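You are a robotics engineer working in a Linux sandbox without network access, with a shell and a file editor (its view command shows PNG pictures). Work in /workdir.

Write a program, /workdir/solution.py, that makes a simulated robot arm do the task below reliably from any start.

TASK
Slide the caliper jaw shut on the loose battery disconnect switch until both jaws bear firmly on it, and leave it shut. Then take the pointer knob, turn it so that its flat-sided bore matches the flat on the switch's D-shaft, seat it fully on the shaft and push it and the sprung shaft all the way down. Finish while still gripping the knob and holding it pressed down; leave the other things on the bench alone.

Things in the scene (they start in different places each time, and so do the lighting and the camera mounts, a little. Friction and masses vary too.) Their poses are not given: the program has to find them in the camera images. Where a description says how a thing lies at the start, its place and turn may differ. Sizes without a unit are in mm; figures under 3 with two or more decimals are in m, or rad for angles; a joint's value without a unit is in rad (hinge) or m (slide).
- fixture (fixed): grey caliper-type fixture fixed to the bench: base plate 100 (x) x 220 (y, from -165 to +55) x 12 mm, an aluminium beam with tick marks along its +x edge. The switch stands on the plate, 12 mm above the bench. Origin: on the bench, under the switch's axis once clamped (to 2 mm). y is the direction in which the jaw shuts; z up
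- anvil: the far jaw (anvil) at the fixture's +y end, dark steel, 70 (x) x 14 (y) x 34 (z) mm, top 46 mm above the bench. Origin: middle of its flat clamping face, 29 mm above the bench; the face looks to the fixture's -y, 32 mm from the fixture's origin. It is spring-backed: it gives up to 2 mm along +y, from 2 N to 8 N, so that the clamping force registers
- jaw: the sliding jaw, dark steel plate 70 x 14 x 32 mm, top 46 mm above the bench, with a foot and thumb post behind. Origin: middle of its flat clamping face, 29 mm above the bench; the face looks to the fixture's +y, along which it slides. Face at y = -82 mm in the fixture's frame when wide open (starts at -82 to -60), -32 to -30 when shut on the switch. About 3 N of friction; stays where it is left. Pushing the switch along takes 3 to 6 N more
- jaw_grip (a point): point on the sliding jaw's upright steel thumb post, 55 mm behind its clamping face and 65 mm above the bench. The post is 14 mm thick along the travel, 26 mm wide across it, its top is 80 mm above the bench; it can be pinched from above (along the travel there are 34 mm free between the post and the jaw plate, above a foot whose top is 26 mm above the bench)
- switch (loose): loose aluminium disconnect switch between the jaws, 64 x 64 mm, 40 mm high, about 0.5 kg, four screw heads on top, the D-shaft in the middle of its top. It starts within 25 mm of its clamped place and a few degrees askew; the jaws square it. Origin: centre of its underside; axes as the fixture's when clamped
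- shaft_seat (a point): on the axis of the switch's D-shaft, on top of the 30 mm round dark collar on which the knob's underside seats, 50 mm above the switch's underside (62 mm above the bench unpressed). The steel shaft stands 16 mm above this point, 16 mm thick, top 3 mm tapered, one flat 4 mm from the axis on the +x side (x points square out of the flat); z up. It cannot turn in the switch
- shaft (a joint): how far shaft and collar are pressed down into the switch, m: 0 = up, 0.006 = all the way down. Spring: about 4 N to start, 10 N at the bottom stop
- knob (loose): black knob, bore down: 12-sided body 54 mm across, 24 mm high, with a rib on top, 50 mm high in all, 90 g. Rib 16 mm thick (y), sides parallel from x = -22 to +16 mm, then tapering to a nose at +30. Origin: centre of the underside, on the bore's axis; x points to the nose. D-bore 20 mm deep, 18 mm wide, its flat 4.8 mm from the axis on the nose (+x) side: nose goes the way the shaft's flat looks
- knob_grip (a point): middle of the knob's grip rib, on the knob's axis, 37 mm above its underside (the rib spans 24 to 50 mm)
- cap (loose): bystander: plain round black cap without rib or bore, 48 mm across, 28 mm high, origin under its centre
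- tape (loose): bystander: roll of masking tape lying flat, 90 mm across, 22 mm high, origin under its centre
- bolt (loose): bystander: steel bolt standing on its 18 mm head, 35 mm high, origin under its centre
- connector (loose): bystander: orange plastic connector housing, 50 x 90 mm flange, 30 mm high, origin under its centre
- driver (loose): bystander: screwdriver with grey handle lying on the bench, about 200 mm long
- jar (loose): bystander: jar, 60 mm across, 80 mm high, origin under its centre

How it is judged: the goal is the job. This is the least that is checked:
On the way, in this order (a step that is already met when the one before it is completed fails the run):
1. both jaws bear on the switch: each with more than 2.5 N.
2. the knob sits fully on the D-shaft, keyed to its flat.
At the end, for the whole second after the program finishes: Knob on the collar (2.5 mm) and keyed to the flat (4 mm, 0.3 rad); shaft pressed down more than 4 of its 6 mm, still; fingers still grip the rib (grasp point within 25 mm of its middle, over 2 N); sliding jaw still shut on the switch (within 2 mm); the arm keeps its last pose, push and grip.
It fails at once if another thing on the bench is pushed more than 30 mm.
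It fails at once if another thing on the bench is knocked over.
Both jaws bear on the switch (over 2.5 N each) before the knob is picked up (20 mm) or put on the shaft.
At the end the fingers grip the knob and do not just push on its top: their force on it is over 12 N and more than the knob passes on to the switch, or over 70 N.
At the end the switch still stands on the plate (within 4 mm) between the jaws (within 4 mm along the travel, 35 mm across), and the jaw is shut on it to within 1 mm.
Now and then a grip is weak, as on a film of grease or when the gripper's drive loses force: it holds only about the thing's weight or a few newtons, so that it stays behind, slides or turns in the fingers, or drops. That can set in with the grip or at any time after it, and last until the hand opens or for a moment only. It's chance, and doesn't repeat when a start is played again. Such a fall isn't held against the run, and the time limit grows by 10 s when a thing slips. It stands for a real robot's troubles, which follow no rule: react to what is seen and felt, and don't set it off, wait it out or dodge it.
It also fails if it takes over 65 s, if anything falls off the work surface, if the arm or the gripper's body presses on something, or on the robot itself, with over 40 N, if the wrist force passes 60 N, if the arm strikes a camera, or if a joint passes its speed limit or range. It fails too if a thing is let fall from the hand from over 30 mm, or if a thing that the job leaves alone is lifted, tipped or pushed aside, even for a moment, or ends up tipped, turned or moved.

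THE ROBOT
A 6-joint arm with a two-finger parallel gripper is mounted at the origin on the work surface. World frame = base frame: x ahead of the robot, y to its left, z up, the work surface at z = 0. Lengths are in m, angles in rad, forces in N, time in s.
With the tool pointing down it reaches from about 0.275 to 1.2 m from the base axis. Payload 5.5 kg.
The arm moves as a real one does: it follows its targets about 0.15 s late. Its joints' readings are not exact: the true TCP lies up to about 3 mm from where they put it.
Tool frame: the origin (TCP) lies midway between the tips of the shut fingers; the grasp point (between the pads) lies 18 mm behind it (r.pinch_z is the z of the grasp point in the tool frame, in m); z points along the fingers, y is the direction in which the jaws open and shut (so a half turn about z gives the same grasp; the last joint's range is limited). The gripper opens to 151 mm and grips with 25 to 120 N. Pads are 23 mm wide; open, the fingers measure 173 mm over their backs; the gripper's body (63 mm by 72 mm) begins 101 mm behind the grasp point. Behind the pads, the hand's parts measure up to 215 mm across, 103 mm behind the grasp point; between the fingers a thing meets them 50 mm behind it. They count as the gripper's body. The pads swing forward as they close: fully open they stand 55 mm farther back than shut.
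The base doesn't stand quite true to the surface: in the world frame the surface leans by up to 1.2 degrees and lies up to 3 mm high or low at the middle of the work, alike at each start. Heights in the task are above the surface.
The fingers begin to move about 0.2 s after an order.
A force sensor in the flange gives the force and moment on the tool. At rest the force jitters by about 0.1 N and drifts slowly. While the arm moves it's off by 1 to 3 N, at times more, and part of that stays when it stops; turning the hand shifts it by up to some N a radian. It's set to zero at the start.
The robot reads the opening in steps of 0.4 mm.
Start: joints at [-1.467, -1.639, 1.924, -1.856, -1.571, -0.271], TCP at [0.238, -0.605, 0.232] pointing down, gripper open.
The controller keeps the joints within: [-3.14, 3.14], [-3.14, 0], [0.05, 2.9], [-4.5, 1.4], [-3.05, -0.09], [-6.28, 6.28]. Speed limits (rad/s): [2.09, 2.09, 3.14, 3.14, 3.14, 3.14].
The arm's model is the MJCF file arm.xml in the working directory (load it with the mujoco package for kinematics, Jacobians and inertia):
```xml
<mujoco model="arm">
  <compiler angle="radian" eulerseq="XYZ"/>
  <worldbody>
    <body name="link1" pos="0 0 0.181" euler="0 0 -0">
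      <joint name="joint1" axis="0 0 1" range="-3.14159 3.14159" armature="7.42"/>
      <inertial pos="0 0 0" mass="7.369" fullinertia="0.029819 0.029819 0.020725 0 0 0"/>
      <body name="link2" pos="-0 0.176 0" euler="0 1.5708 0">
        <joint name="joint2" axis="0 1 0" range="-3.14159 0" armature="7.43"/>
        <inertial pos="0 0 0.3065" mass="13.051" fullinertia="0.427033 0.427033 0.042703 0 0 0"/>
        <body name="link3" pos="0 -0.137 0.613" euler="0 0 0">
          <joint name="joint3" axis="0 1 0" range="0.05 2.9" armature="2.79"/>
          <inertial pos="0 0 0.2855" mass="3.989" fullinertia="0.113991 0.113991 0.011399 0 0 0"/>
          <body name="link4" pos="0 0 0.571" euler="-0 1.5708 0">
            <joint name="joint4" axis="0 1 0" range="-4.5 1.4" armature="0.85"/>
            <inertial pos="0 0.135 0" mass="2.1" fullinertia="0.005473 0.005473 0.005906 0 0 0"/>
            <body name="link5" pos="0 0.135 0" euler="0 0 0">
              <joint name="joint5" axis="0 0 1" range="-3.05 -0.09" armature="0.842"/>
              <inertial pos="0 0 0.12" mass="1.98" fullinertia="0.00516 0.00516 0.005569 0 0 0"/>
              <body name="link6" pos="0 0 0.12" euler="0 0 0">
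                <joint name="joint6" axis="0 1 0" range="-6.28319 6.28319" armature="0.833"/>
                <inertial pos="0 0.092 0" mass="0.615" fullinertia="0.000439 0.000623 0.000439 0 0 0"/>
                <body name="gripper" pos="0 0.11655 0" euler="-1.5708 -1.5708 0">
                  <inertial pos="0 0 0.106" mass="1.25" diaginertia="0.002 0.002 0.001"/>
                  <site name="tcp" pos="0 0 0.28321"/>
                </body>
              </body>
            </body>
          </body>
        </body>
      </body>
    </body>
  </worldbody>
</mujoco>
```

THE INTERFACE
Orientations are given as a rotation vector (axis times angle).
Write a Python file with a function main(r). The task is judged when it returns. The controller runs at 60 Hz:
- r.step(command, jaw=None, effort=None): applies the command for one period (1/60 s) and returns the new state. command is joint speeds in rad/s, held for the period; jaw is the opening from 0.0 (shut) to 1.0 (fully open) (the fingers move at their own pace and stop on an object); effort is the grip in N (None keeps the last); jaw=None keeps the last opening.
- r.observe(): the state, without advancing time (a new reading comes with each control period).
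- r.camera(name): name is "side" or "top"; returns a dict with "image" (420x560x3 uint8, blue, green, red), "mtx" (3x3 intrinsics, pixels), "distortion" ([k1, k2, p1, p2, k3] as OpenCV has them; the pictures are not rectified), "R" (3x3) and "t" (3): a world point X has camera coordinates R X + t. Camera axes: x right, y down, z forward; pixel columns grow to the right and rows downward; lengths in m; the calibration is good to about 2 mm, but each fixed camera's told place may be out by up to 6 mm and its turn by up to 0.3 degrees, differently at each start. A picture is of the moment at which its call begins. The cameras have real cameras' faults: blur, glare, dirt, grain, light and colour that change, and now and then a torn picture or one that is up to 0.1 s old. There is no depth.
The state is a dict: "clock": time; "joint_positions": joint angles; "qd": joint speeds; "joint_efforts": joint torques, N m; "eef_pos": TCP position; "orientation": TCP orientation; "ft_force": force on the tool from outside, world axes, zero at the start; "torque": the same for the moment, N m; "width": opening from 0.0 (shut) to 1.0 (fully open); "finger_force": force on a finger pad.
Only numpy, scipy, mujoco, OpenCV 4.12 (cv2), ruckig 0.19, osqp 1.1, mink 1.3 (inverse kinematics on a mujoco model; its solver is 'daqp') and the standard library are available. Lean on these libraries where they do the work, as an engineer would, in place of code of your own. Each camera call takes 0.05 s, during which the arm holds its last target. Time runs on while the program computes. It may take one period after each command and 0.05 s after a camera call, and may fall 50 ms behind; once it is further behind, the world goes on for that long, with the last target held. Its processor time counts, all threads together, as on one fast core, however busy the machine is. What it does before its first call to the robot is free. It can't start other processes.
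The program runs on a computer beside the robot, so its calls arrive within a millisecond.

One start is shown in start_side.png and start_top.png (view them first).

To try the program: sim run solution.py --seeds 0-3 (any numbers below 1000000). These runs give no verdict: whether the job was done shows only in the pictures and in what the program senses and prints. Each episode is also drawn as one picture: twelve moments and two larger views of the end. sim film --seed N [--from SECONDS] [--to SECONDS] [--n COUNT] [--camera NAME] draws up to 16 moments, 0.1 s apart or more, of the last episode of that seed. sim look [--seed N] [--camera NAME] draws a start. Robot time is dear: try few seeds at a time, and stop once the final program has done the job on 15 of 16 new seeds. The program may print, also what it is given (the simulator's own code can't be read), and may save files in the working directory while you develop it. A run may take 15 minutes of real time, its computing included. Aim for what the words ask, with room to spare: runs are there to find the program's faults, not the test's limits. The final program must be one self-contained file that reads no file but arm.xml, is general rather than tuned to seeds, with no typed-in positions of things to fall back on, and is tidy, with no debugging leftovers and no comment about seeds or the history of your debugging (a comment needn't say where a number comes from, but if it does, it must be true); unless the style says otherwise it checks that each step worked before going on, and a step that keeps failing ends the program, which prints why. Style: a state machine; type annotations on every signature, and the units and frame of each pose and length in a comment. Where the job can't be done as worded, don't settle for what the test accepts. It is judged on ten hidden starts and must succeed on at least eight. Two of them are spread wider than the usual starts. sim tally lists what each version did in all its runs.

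View /workdir/start_side.png

View /workdir/start_top.png

```bash
cd /workdir; ls -la; sim --help; nproc; python -V; cat arm.xml | head -5
```

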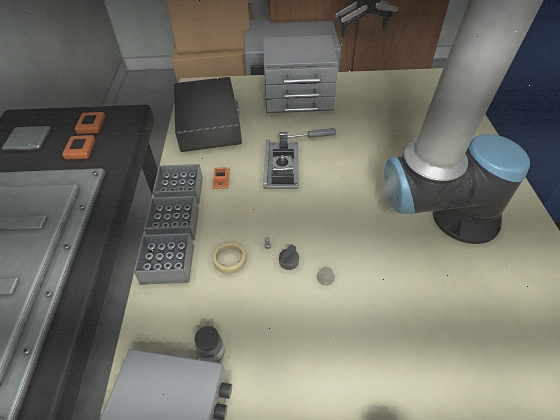

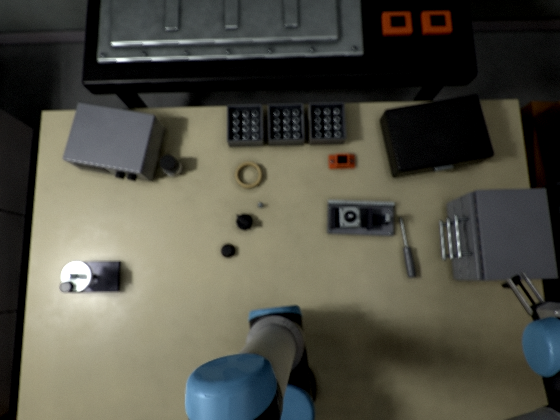

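```text
total 648
drwxr-xr-x  3 agent agent   4096 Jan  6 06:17 .
drwxr-xr-x 23 root  root    4096 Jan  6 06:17 ..
-rw-r--r--  1 agent agent   1917 Jan  1  1970 arm.xml
drwxr-xr-x  2 agent agent   4096 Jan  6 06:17 pics
-rw-r--r--  1 agent agent 353280 Jan  1  1970 start_side.png
-rw-r--r--  1 agent agent 290584 Jan  1  1970 start_top.png
usage: sim [-h] {run,look,film,tally} ...

positional arguments:
  {run,look,film,tally}

options:
  -h, --help            show this help message and exit
4
Python 3.13.15
<mujoco model="arm">
  <compiler angle="radian" eulerseq="XYZ"/>
  <worldbody>
    <body name="link1" pos="0 0 0.181" euler="0 0 -0">
      <joint name="joint1" axis="0 0 1" range="-3.14159 3.14159" armature="7.42"/>
```

```bash
cd /workdir; sim run --help; sim look --help; sim film --help; ls pics; mkdir -p data
cat > grab.py <<'E'
import numpy as np, pickle, time, os
def main(r):
    s=r.observe(); print(s, r.pinch_z, [a for a in dir(r) if not a.startswith('_')])
    out={'side':[],'top':[]}
    for i in range(6):
        for n in out: out[n].append(r.camera(n))
    for n in out:
        print(n,{k:v for k,v in out[n][0].items() if k!='image'})
    pickle.dump(out,open('data/g%d.pkl'%len(os.listdir('data')),'wb'))
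E
time sim run grab.py --seeds 0-0; ls data pics
```

```text
usage: sim run [-h] [--seeds SEEDS] [--film] program

positional arguments:
  program

options:
  -h, --help     show this help message and exit
  --seeds SEEDS
  --film
usage: sim look [-h] [--seed SEED] [--camera CAMERA]

options:
  -h, --help       show this help message and exit
  --seed SEED
  --camera CAMERA
usage: sim film [-h] [--seed SEED] [--from START] [--to STOP] [--n N]
                [--camera CAMERA]

options:
  -h, --help       show this help message and exit
  --seed SEED
  --from START
  --to STOP
  --n N
  --camera CAMERA
seed 0: ran (1.9 s)
  peaks (forces smoothed over 0.04 s; joint_speed as a share of its limit): {'wrist_N': 0.04, 'joint_speed': 0.0}
  printed:
    {'clock': 0.0, 'joint_positions': array([-1.46702826, -1.63871556,  1.92425403, -1.85628912, -1.57079919,
           -0.27107369]), 'qd': array([ 5.16150489e-04, -4.46207672e-04, -9.43680679e-04, -7.50152519e-04,
           -9.00787390e-04, -7.66337264e-05]), 'joint_efforts': array([ 1.05338307e+00, -4.12503417e+01, -4.70264043e+01, -4.50081125e+00,
            6.18486352e-02,  4.25212392e-03]), 'eef_pos': array([ 0.23793208, -0.6048677 ,  0.23198323]), 'orientation': array([-2.59642375e+00,  1.76860980e+00,  4.97496790e-05]), 'ft_force': array([0., 0., 0.]), 'torque': array([-8.60328673e-05, -1.21050993e-03,  7.32250044e-04]), 'finger_force': 0.0, 'width': 0.9994562334217507} -0.018 ['MotionError', 'camera', 'observe', 'pinch_z', 'step']
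    side {'mtx': array([[405.6325,   0.    , 279.5   ],
           [  0.    , 405.6325, 209.5   ],
           [  0.    ,   0.    ,   1.    ]]), 'distortion': array([-0.,  0.,  0.,  0.,  0.]), 'R': array([[-0.99949396, -0.00153797,  0.031772  ],
           [-0.02262439,  0.73648541, -0.67607498],
           [-0.02235983, -0.67645168, -0.73614752]]), 't': array([0.56670622, 0.07706043, 1.18809294])}
    top {'mtx': array([[403.4275    ,   0.        , 281.775     ],
           [  0.        , 403.29916667, 209.22583333],
           [  0.        ,   0.        ,   1.        ]]), 'distortion': array([ 7.630e-03, -4.988e-02, -9.000e-05, -4.700e-04,  3.309e-02]), 'R': array([[-0.007178  , -0.99989649,  0.01246968],
           [-0.98592944,  0.00499399, -0.16708737],
           [ 0.1670078 , -0.01349358, -0.98586323]]), 't': array([-0.02242565,  0.57249771,  1.2448797 ])}
1 run
data:
g0.pkl

pics:

real	0m11.407s
user	0m0.046s
sys	0m0.013s
```

```bash
cd /workdir; sed -i '/print/d' grab.py; sed -i 's/^    for n in out:$//' grab.py; sed -i 's/range(6)/range(5)/' grab.py; cat grab.py; time sim run grab.py --seeds 1-11 | tail -5; ls data pics; sim look --seed 3; ls pics
```

```text
import numpy as np, pickle, time, os
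def main(r):
    out={'side':[],'top':[]}
    for i in range(5):
        for n in out: out[n].append(r.camera(n))

    pickle.dump(out,open('data/g%d.pkl'%len(os.listdir('data')),'wb'))
seed 10: ran (1.8 s)
  peaks (forces smoothed over 0.04 s; joint_speed as a share of its limit): {'wrist_N': 0.04, 'joint_speed': 0.0}
seed 11: ran (1.8 s)
  peaks (forces smoothed over 0.04 s; joint_speed as a share of its limit): {'wrist_N': 0.04, 'joint_speed': 0.0}
11 run
data:
g0.pkl
g1.pkl
g10.pkl
g11.pkl
g2.pkl
g3.pkl
g4.pkl
g5.pkl
g6.pkl
g7.pkl
g8.pkl
g9.pkl

pics:
picture: /workdir/pics/look_1.png
look_1.png

real	0m42.563s
user	0m0.055s
sys	0m0.010s
```

```bash
cd /workdir; cat > v.py <<'E'
import pickle,cv2,numpy as np
for n in ['top','side']:
    ims=[pickle.load(open(f'data/g{i}.pkl','rb'))[n][0]['image'] for i in range(12)]
    cv2.imwrite(f'pics/all_{n}.png',np.vstack([np.hstack(ims[i*3:i*3+3]) for i in range(4)]))
for i in range(12):
    d=pickle.load(open(f'data/g{i}.pkl','rb'))
    print(i,[(-d[n][0]['R'].T@d[n][0]['t']).round(3) for n in d])
E
python v.py
```

View /workdir/pics/all_top.png

View /workdir/pics/all_side.png

View /workdir/pics/look_1.png

```text
0 [array([0.595, 0.748, 0.909]), array([ 0.356, -0.008,  1.323])]
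1 [array([0.574, 0.772, 0.909]), array([0.364, 0.003, 1.35 ])]
2 [array([0.61 , 0.735, 0.938]), array([ 0.341, -0.01 ,  1.346])]
3 [array([0.592, 0.766, 0.946]), array([0.35 , 0.019, 1.352])]
4 [array([0.594, 0.763, 0.924]), array([0.338, 0.002, 1.345])]
5 [array([0.595, 0.75 , 0.922]), array([ 0.377, -0.013,  1.337])]
6 [array([0.577, 0.76 , 0.928]), array([0.35 , 0.013, 1.335])]
7 [array([0.577, 0.744, 0.929]), array([ 0.337, -0.007,  1.328])]
8 [array([0.609, 0.751, 0.948]), array([0.37 , 0.01 , 1.341])]
9 [array([0.608, 0.765, 0.931]), array([0.35 , 0.002, 1.349])]
10 [array([0.61 , 0.769, 0.946]), array([ 0.376, -0.005,  1.353])]
11 [array([0.602, 0.746, 0.951]), array([ 0.346, -0.006,  1.355])]
```

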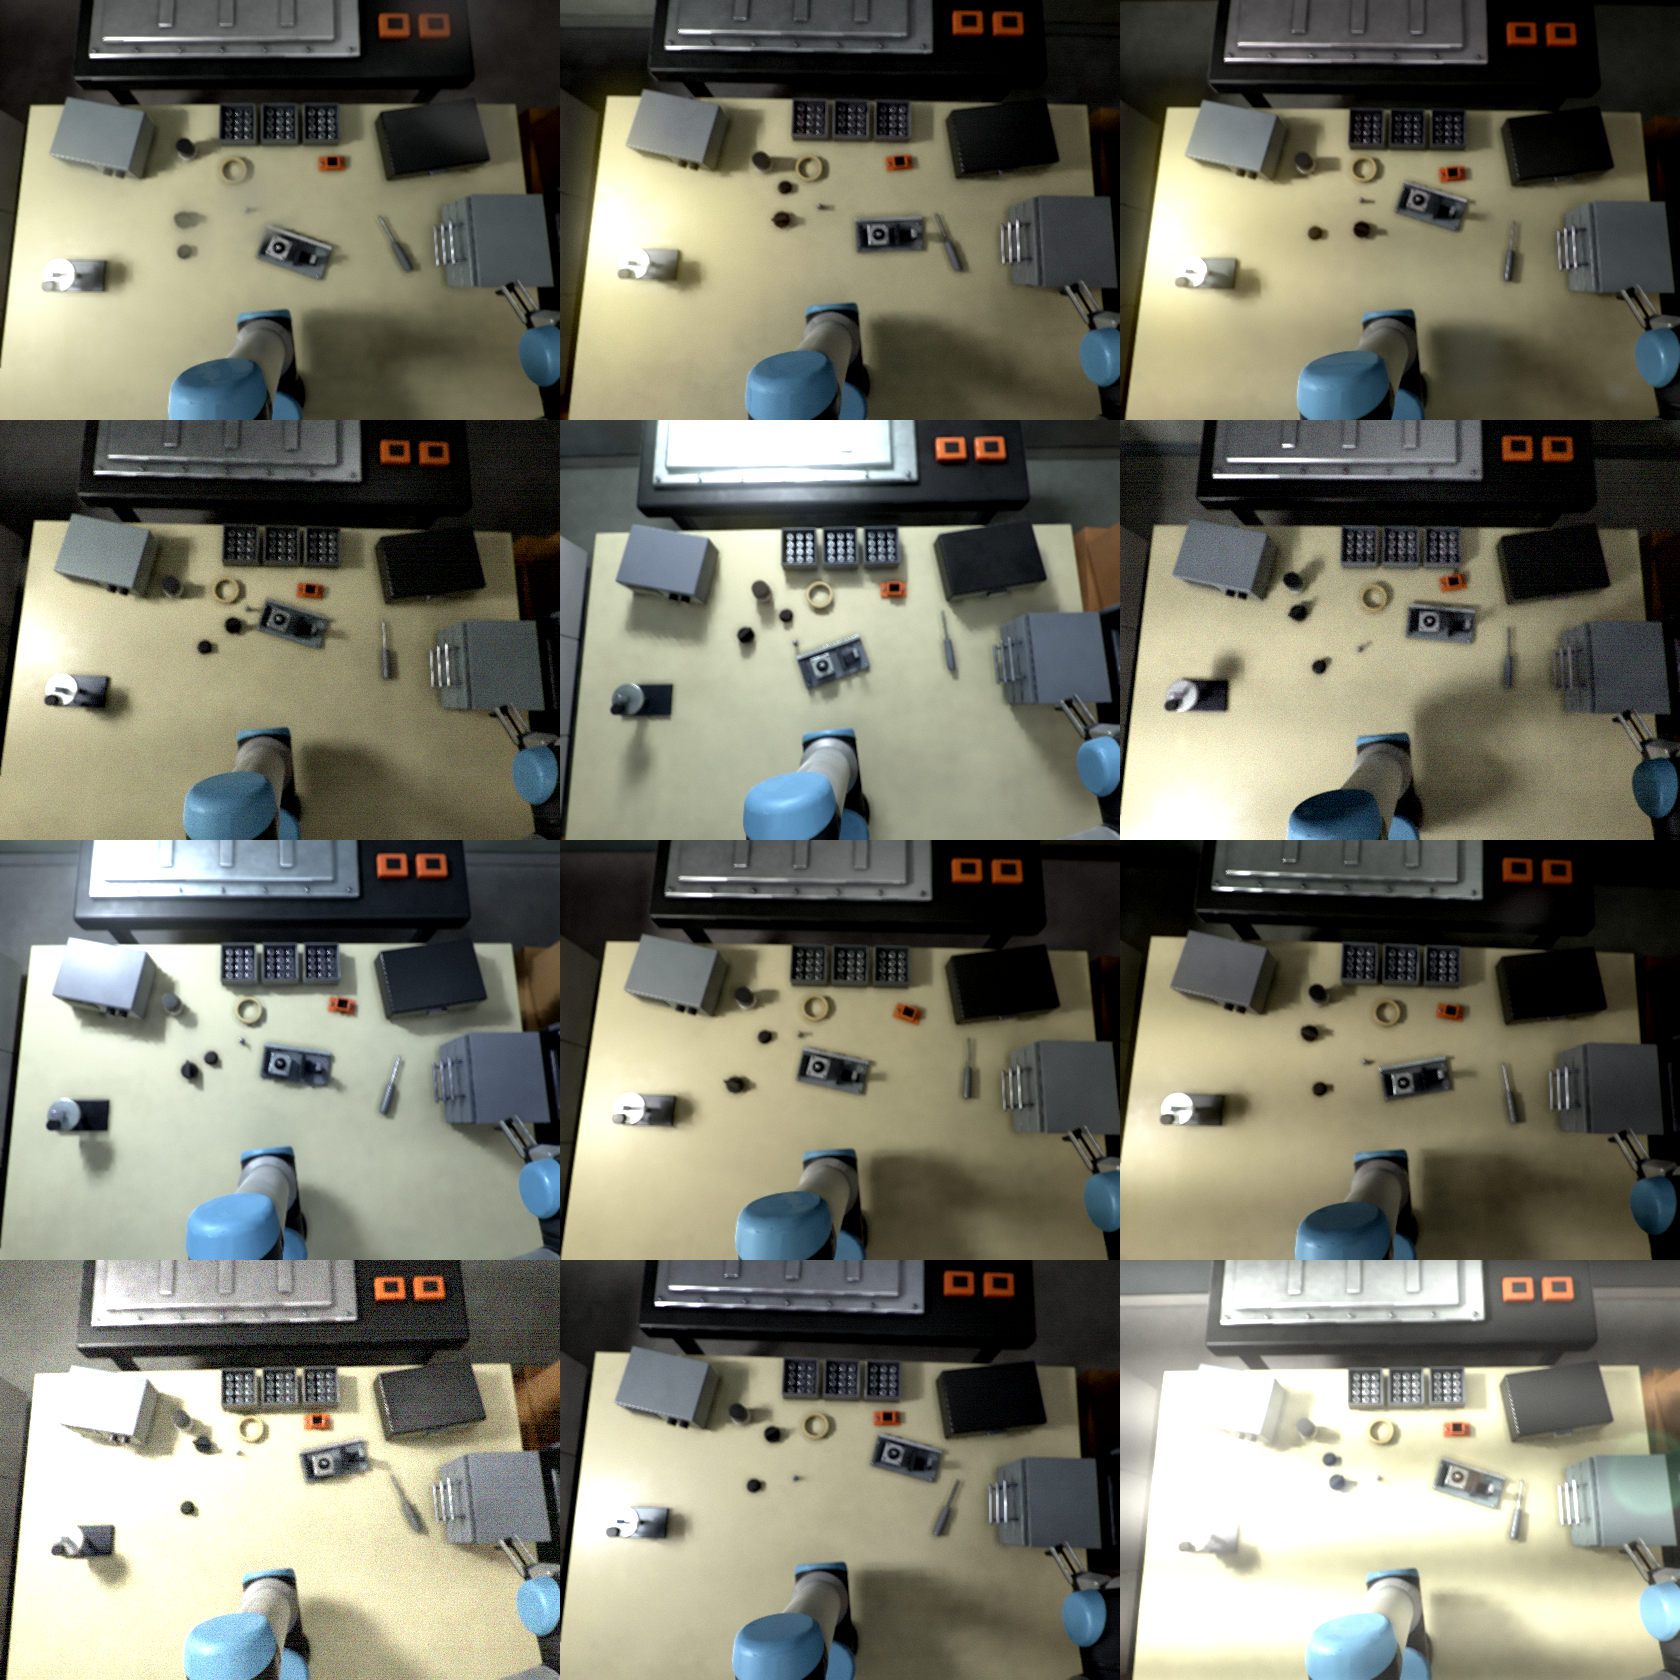

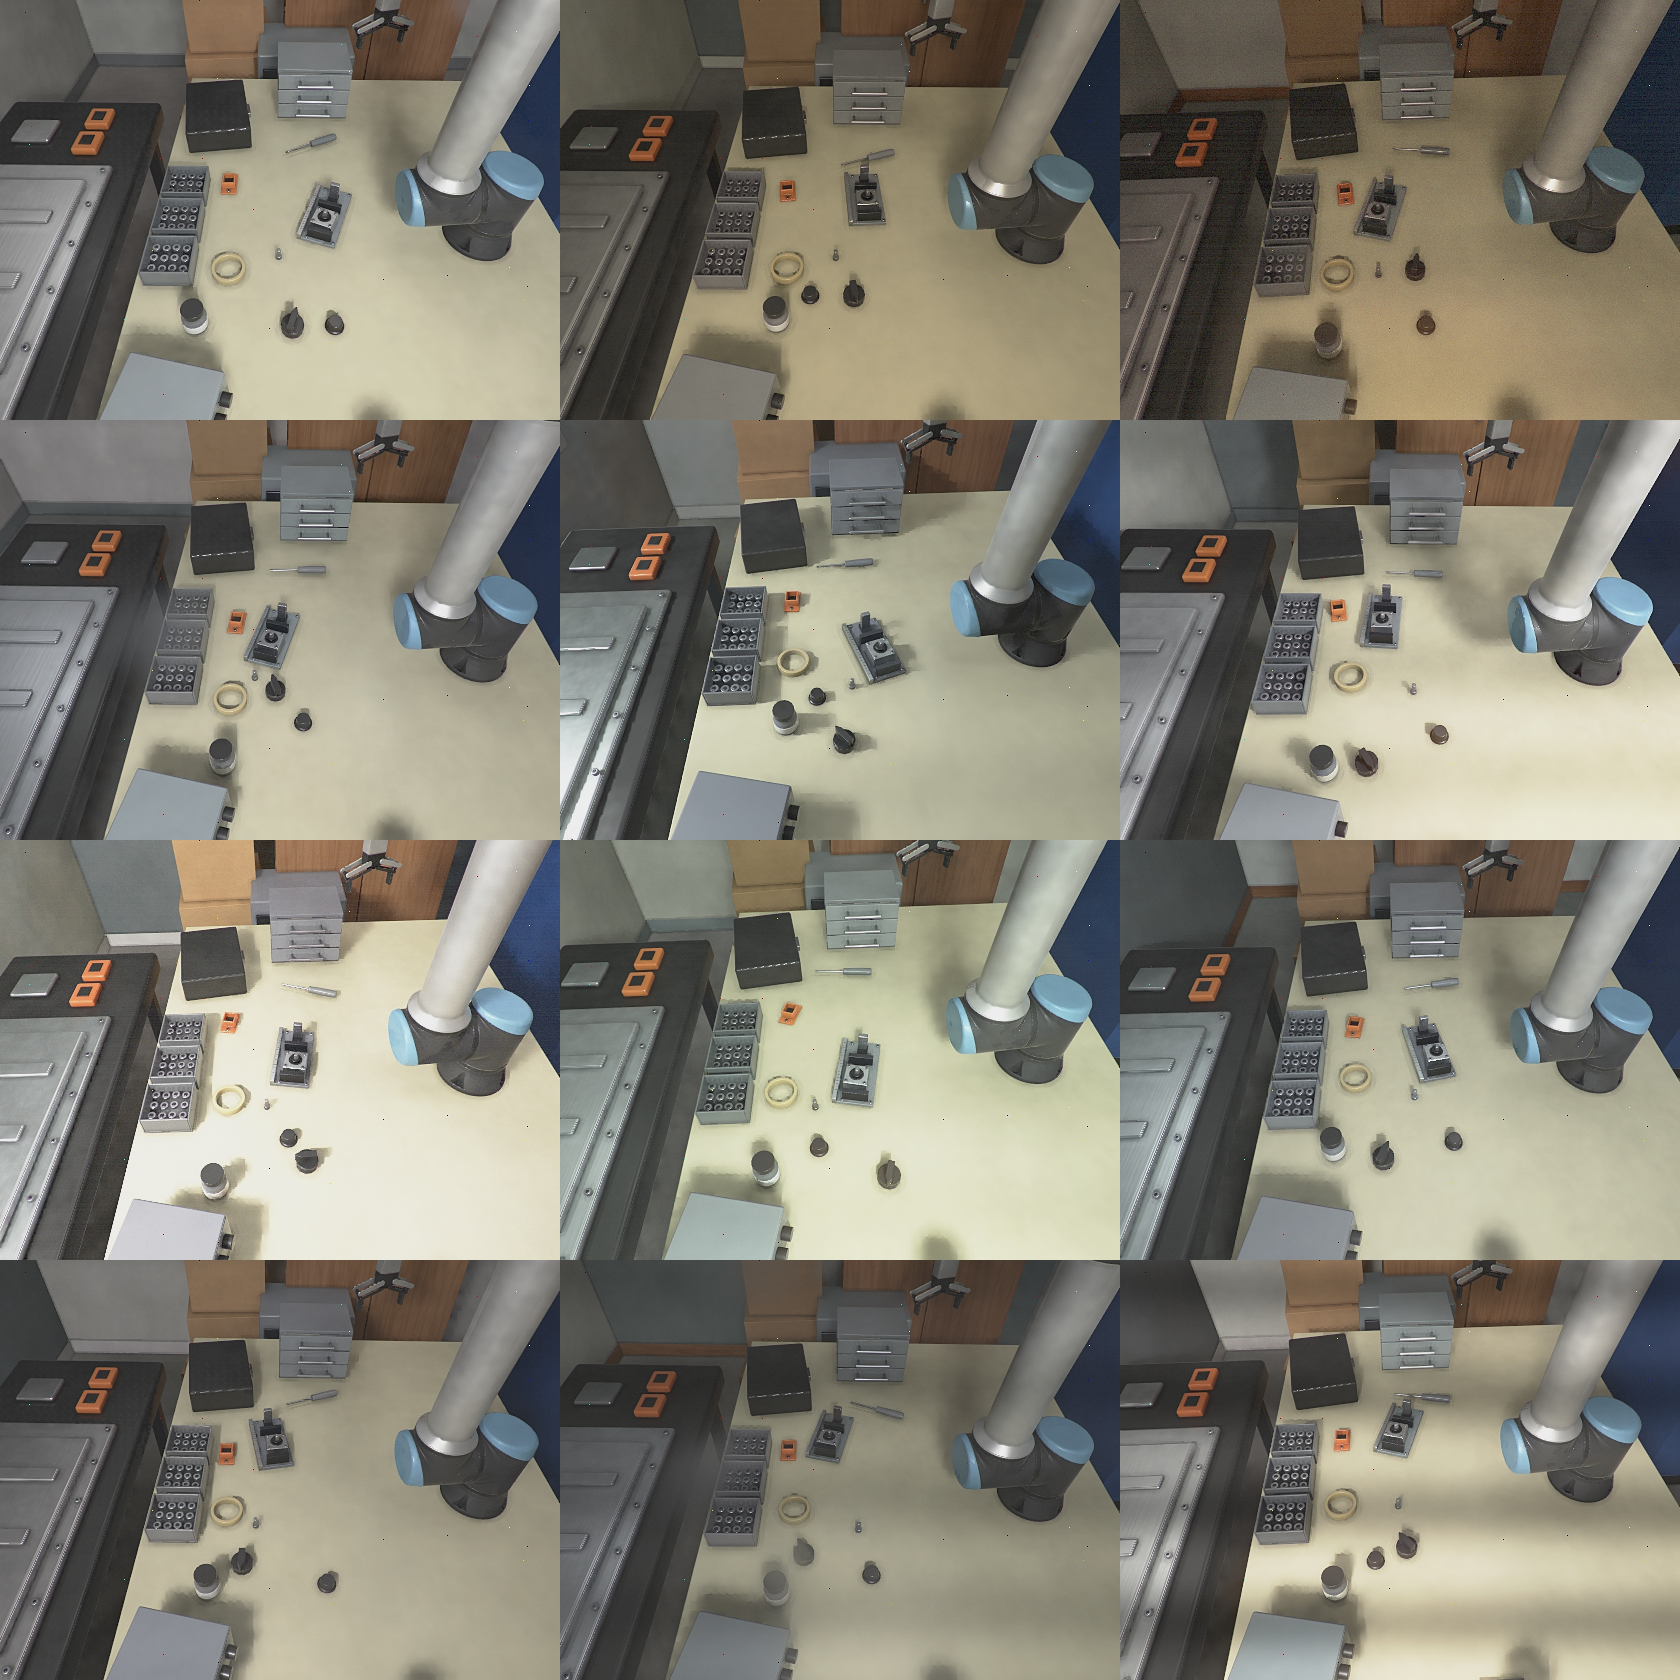

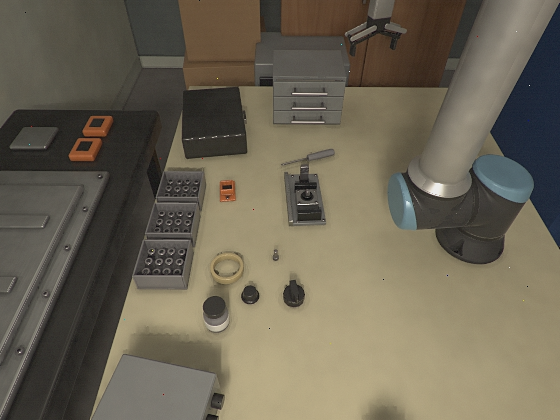

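```bash
cd /workdir; cat > v2.py <<'E'
import pickle,cv2,numpy as np
K={'side':[(292,322),(293,293),(295,267),(275,268),(284,320),(246,342),(307,320),(329,334),(263,316),(241,300),(243,292),(287,286)],
'top':[(183,219),(222,219),(242,229),(233,205),(185,214),(178,192),(189,230),(176,244),(190,193),(202,184),(212,173),(217,222)]}
F={'side':[(324,213),(305,195),(262,208),(272,215),(313,228),(262,198),(292,215),(297,230),(308,210),(272,180),(272,175),(278,170)],
'top':[(295,252),(330,234),(312,205),(292,203),(272,242),(322,202),(296,226),(273,230),(297,238),(335,202),(347,197),(350,222)]}
D=[pickle.load(open(f'data/g{i}.pkl','rb')) for i in range(12)]
def crop(i,n,c,h,s):
    im=np.mean([x['image'] for x in D[i][n]],0).astype(np.float32)
    p=cv2.getRectSubPix(im,(2*h,2*h),(c[0]+.5,c[1]+.5))
    p=255*(p/p.max())**.7
    return cv2.resize(p,None,fx=s,fy=s,interpolation=cv2.INTER_CUBIC).clip(0,255).astype(np.uint8)
for nm,P,h,s in(('k',K,20,7),('f',F,45,4)):
    w=6 if nm=='k' else 4
    cv2.imwrite(f'pics/z{nm}.png',np.vstack([np.hstack([crop(i,n,P[n][i],h,s) for i in range(j,j+w)]) for j in range(0,12 if nm=='k' else 8,w) for n in P]))
E
python v2.py
```

View /workdir/pics/zk.png

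View /workdir/pics/zf.png

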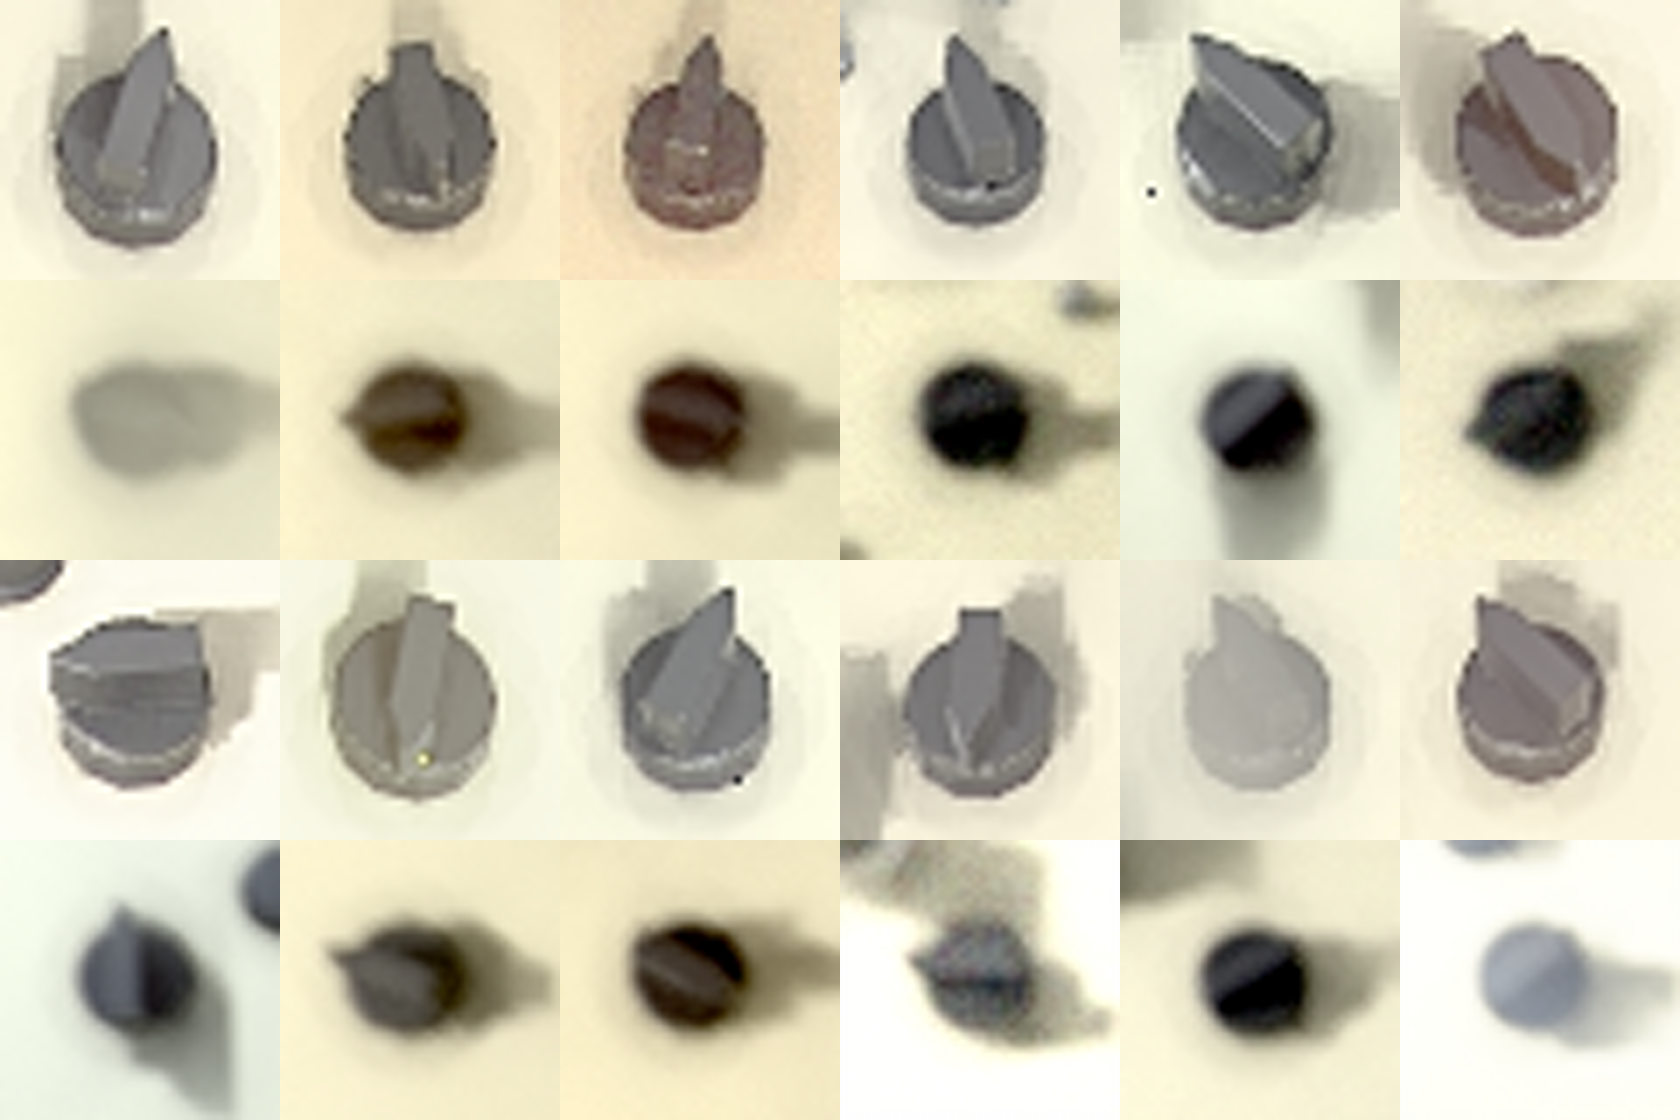

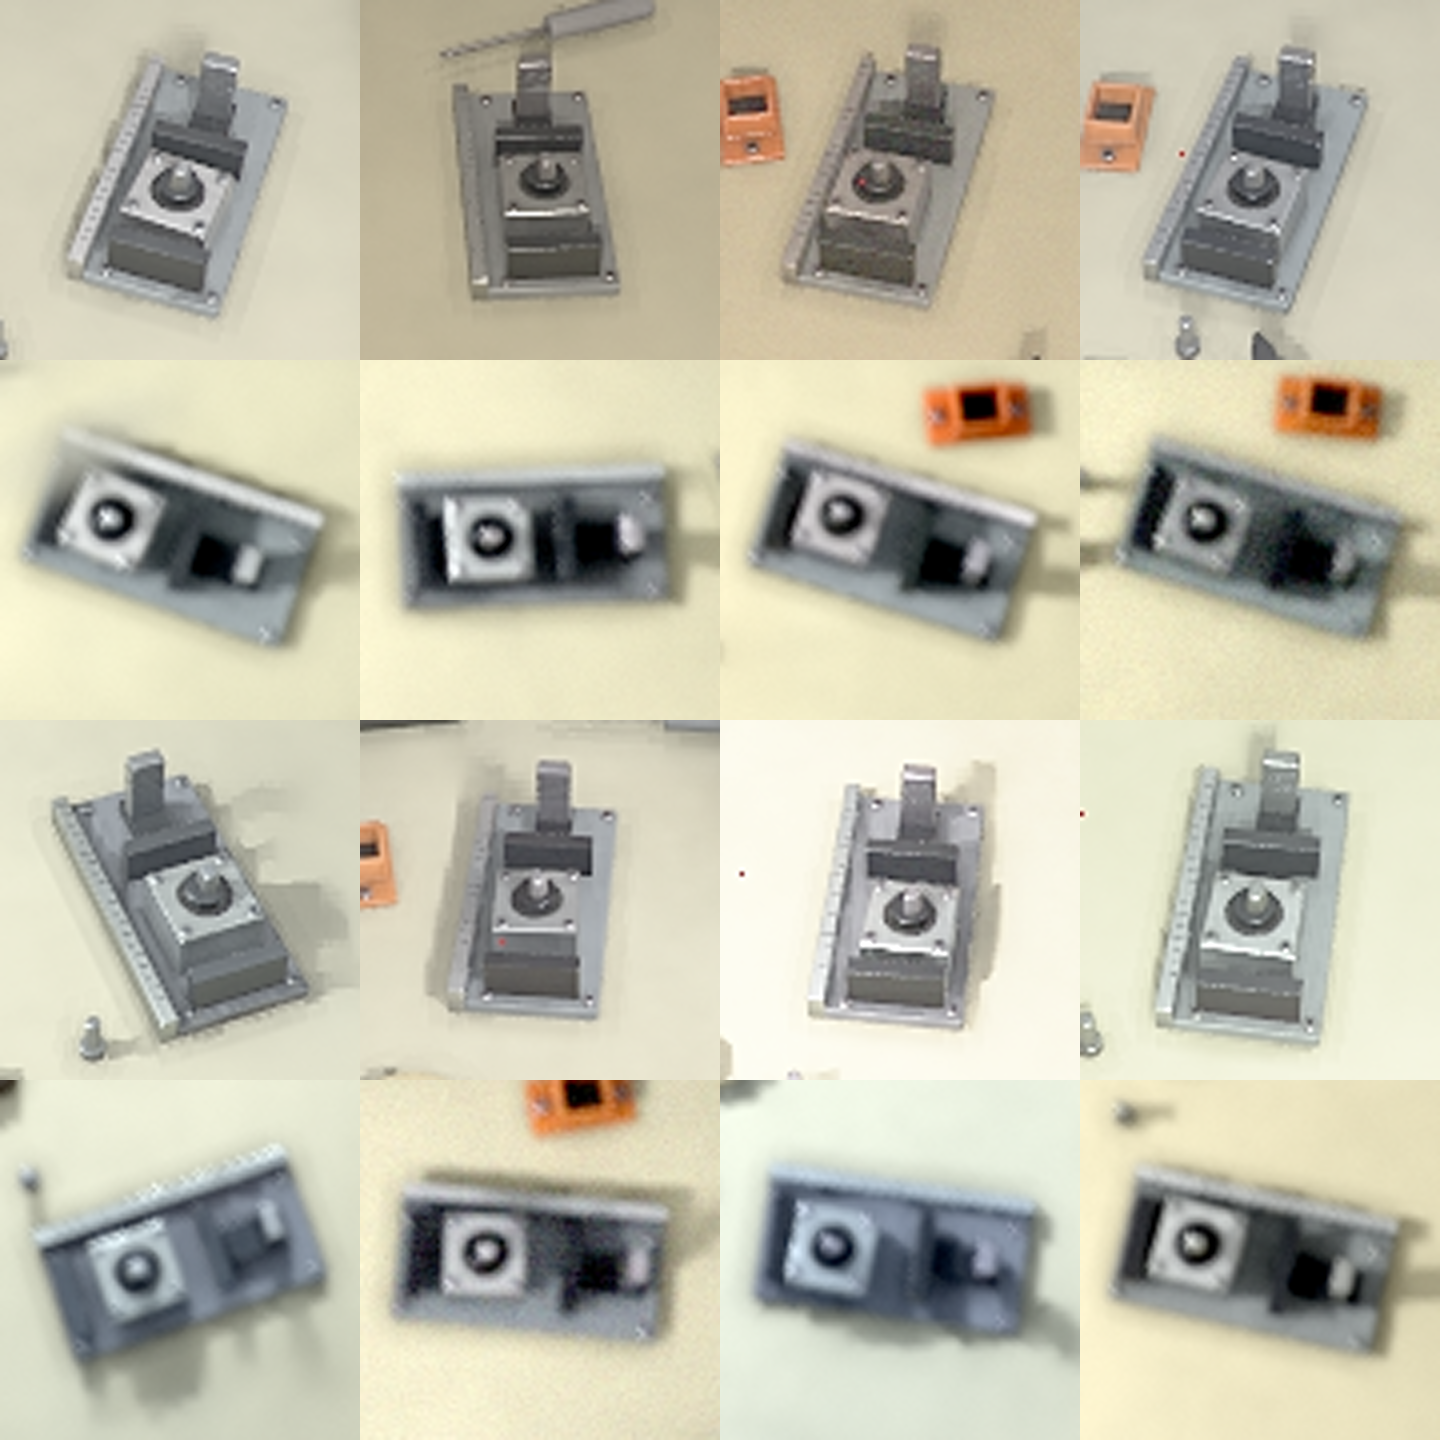

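```bash
cd /workdir; cat > probe.py <<'E'
import numpy as np, pickle, mujoco
from scipy.spatial.transform import Rotation as Rot
m=mujoco.MjModel.from_xml_path('arm.xml'); d=mujoco.MjData(m); DT=1/60
def fk(q):
    d.qpos[:]=q; mujoco.mj_kinematics(m,d); mujoco.mj_comPos(m,d)
    J=np.zeros((6,6)); mujoco.mj_jacSite(m,d,J[:3],J[3:],0)
    return d.site_xpos[0].copy(), d.site_xmat[0].reshape(3,3).copy(), J
def main(r):
    s=r.observe(); q=s['joint_positions'].copy(); log=[]; pics=[]
    cur=np.r_[s['eef_pos'],np.radians(-68.5)]
    def go(t,jaw=None):
        nonlocal q,s,cur
        p,R,J=fk(q); Rt=Rot.from_euler('z',t[3]).as_matrix()@np.diag([1,-1,-1])
        dq=np.linalg.solve(J,np.r_[t[:3]-p,Rot.from_matrix(Rt@R.T).as_rotvec()])
        s=r.step(dq/DT,jaw=jaw); q=q+dq; cur=np.array(t)
        log.append(np.r_[s['clock'],t[:3],s['eef_pos'],s['ft_force'],s['torque'],s['width'],s['finger_force']])
    def mv(t,T,jaw=None):
        a=cur.copy(); t=np.array(t)
        for u in np.linspace(0,1,int(T*60)+1)[1:]: go(a+(t-a)*(10*u**3-15*u**4+6*u**5),jaw)
    mv([.36,-.3,.23,0],1.6,0.)
    for k,(x,y) in enumerate([(.36,-.3),(.62,-.3),(.66,.03),(.42,.45),(.36,.1)]):
        mv([*cur[:2],.13,0],.7); mv([x,y,.13,0],1.3); mv([x,y,.02,0],.9); mv(cur,.4)
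        f0=s['ft_force'].copy()
        while s['ft_force'][2]-f0[2]<3 and cur[2]>-.03: go(cur-[0,0,.012*DT,0])
        print(x,y,'z',s['eef_pos'][2],cur[2],f0); mv(cur,.5); print('   rest',s['eef_pos'][2],s['ft_force']-f0)
    mv([*cur[:2],.13,0],.7); mv([.58,.42,.16,np.pi/2],1.5)
    for w in (0,.1,.25,.4):
        mv(cur,1.,w); pics.append((r.camera('side'),s))
    pickle.dump((np.array(log),pics),open('probe.pkl','wb'))
E
python - <<'E'
import pickle,numpy as np,cv2
E
sim run probe.py --seeds 0-0
```

```text
seed 0: stopped at 6.07 s: the force at the wrist passed 60 N (6.07 s)
  peaks (forces smoothed over 0.04 s; joint_speed as a share of its limit): {'wrist_N': 60.04, 'joint_speed': 0.3}
  printed:
    0.36 -0.3 z 0.009505995178706414 0.007800000000000009 [-6.17206476 -2.39312874  0.09334329]
seed 0 drawn, picture: /workdir/pics/film_13_0.png
1 run
```

View /workdir/pics/film_13_0.png

```bash
cd /workdir; python - <<'E'
s=open('probe.py').read()
a=s.index("    mv([.36,-.3,.23,0]")
s=s[:a]+'''    try:
        mv([.36,-.3,.23,0],1.6,0.); mv(cur,.5)
        go(cur+[0,0,.001,0]); mv(cur,.7)
        for k,(x,y) in enumerate([(.36,-.3),(.62,-.3),(.68,.03),(.42,.45),(.36,.1)]):
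            if k: mv([*cur[:2],.13,0],.7)
            mv([x,y,.13,0],1.3); mv([x,y,.016,0],.9); mv(cur,.4)
            f0=s['ft_force'].copy()
            while s['ft_force'][2]-f0[2]<2 and cur[2]>-.03: go(cur-[0,0,.005*DT,0])
            print(x,y,'z',s['eef_pos'][2],cur[2],f0,s['clock']); go(np.r_[cur[:2],s['eef_pos'][2],0]); mv(cur,.5); print('   rest',s['eef_pos'][2],s['ft_force']-f0)
        mv([*cur[:2],.13,0],.7); mv([.58,.42,.16,np.pi/2],1.5)
        for w in (0,.1,.25,.4):
            mv(cur,.8,w); pics.append((r.camera('side'),s))
    finally:
        pickle.dump((np.array(log),pics),open('probe.pkl','wb'))
'''
open('probe.py','w').write(s)
E
sim run probe.py --seeds 0-0; python -c "import matplotlib"
```

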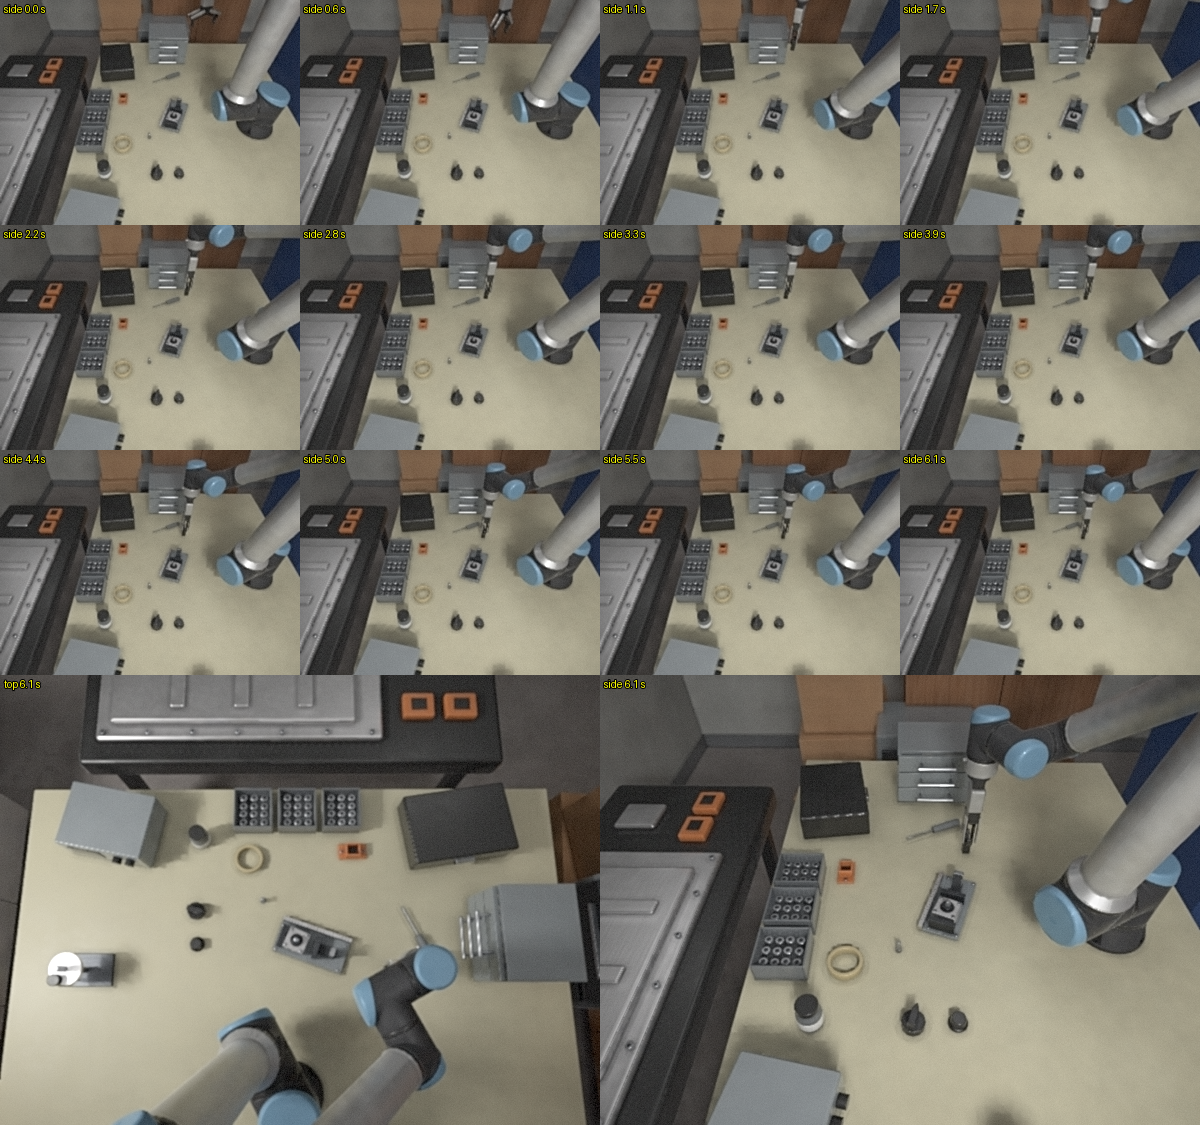

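```text
seed 0: ran (40.55 s)
  peaks (forces smoothed over 0.04 s; joint_speed as a share of its limit): {'wrist_N': 10.85, 'joint_speed': 0.52}
  printed:
    0.36 -0.3 z 0.009612644175671349 0.00883333333333337 [-6.24961944 -2.50085724  0.05671884] 6.85
       rest 0.009645679212797513 [-0.54816777  0.73706833  1.05770531]
    0.62 -0.3 z 0.005491102909428426 0.004750000000000029 [-5.98457367 -2.34764797  0.35031445] 12.9167
       rest 0.005537450951655663 [-0.8732349   0.12683593  1.55454506]
    0.68 0.03 z 0.0008108353143008729 8.333333333336138e-05 [-6.07376041 -2.16053155  0.3916164 ] 19.9167
       rest 0.0008972503207724282 [-0.60398912 -0.40379186  1.68140969]
    0.42 0.45 z 0.0004792095256636701 -0.0002499999999999719 [-6.39907192 -2.87778126  0.2820605 ] 26.9833
       rest 0.0005766786954283128 [-0.52749949 -0.09608931  1.96391714]
    0.36 0.1 z 0.00507201403204029 0.004333333333333361 [-6.29758629 -2.52983276  0.0981749 ] 33.1333
       rest 0.005157375691540497 [-0.95720122  0.28535008  2.97407221]
seed 0 drawn, picture: /workdir/pics/film_14_0.png
1 run
Traceback (most recent call last):
  File "<string>", line 1, in <module>
    import matplotlib
ModuleNotFoundError: No module named 'matplotlib'
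```

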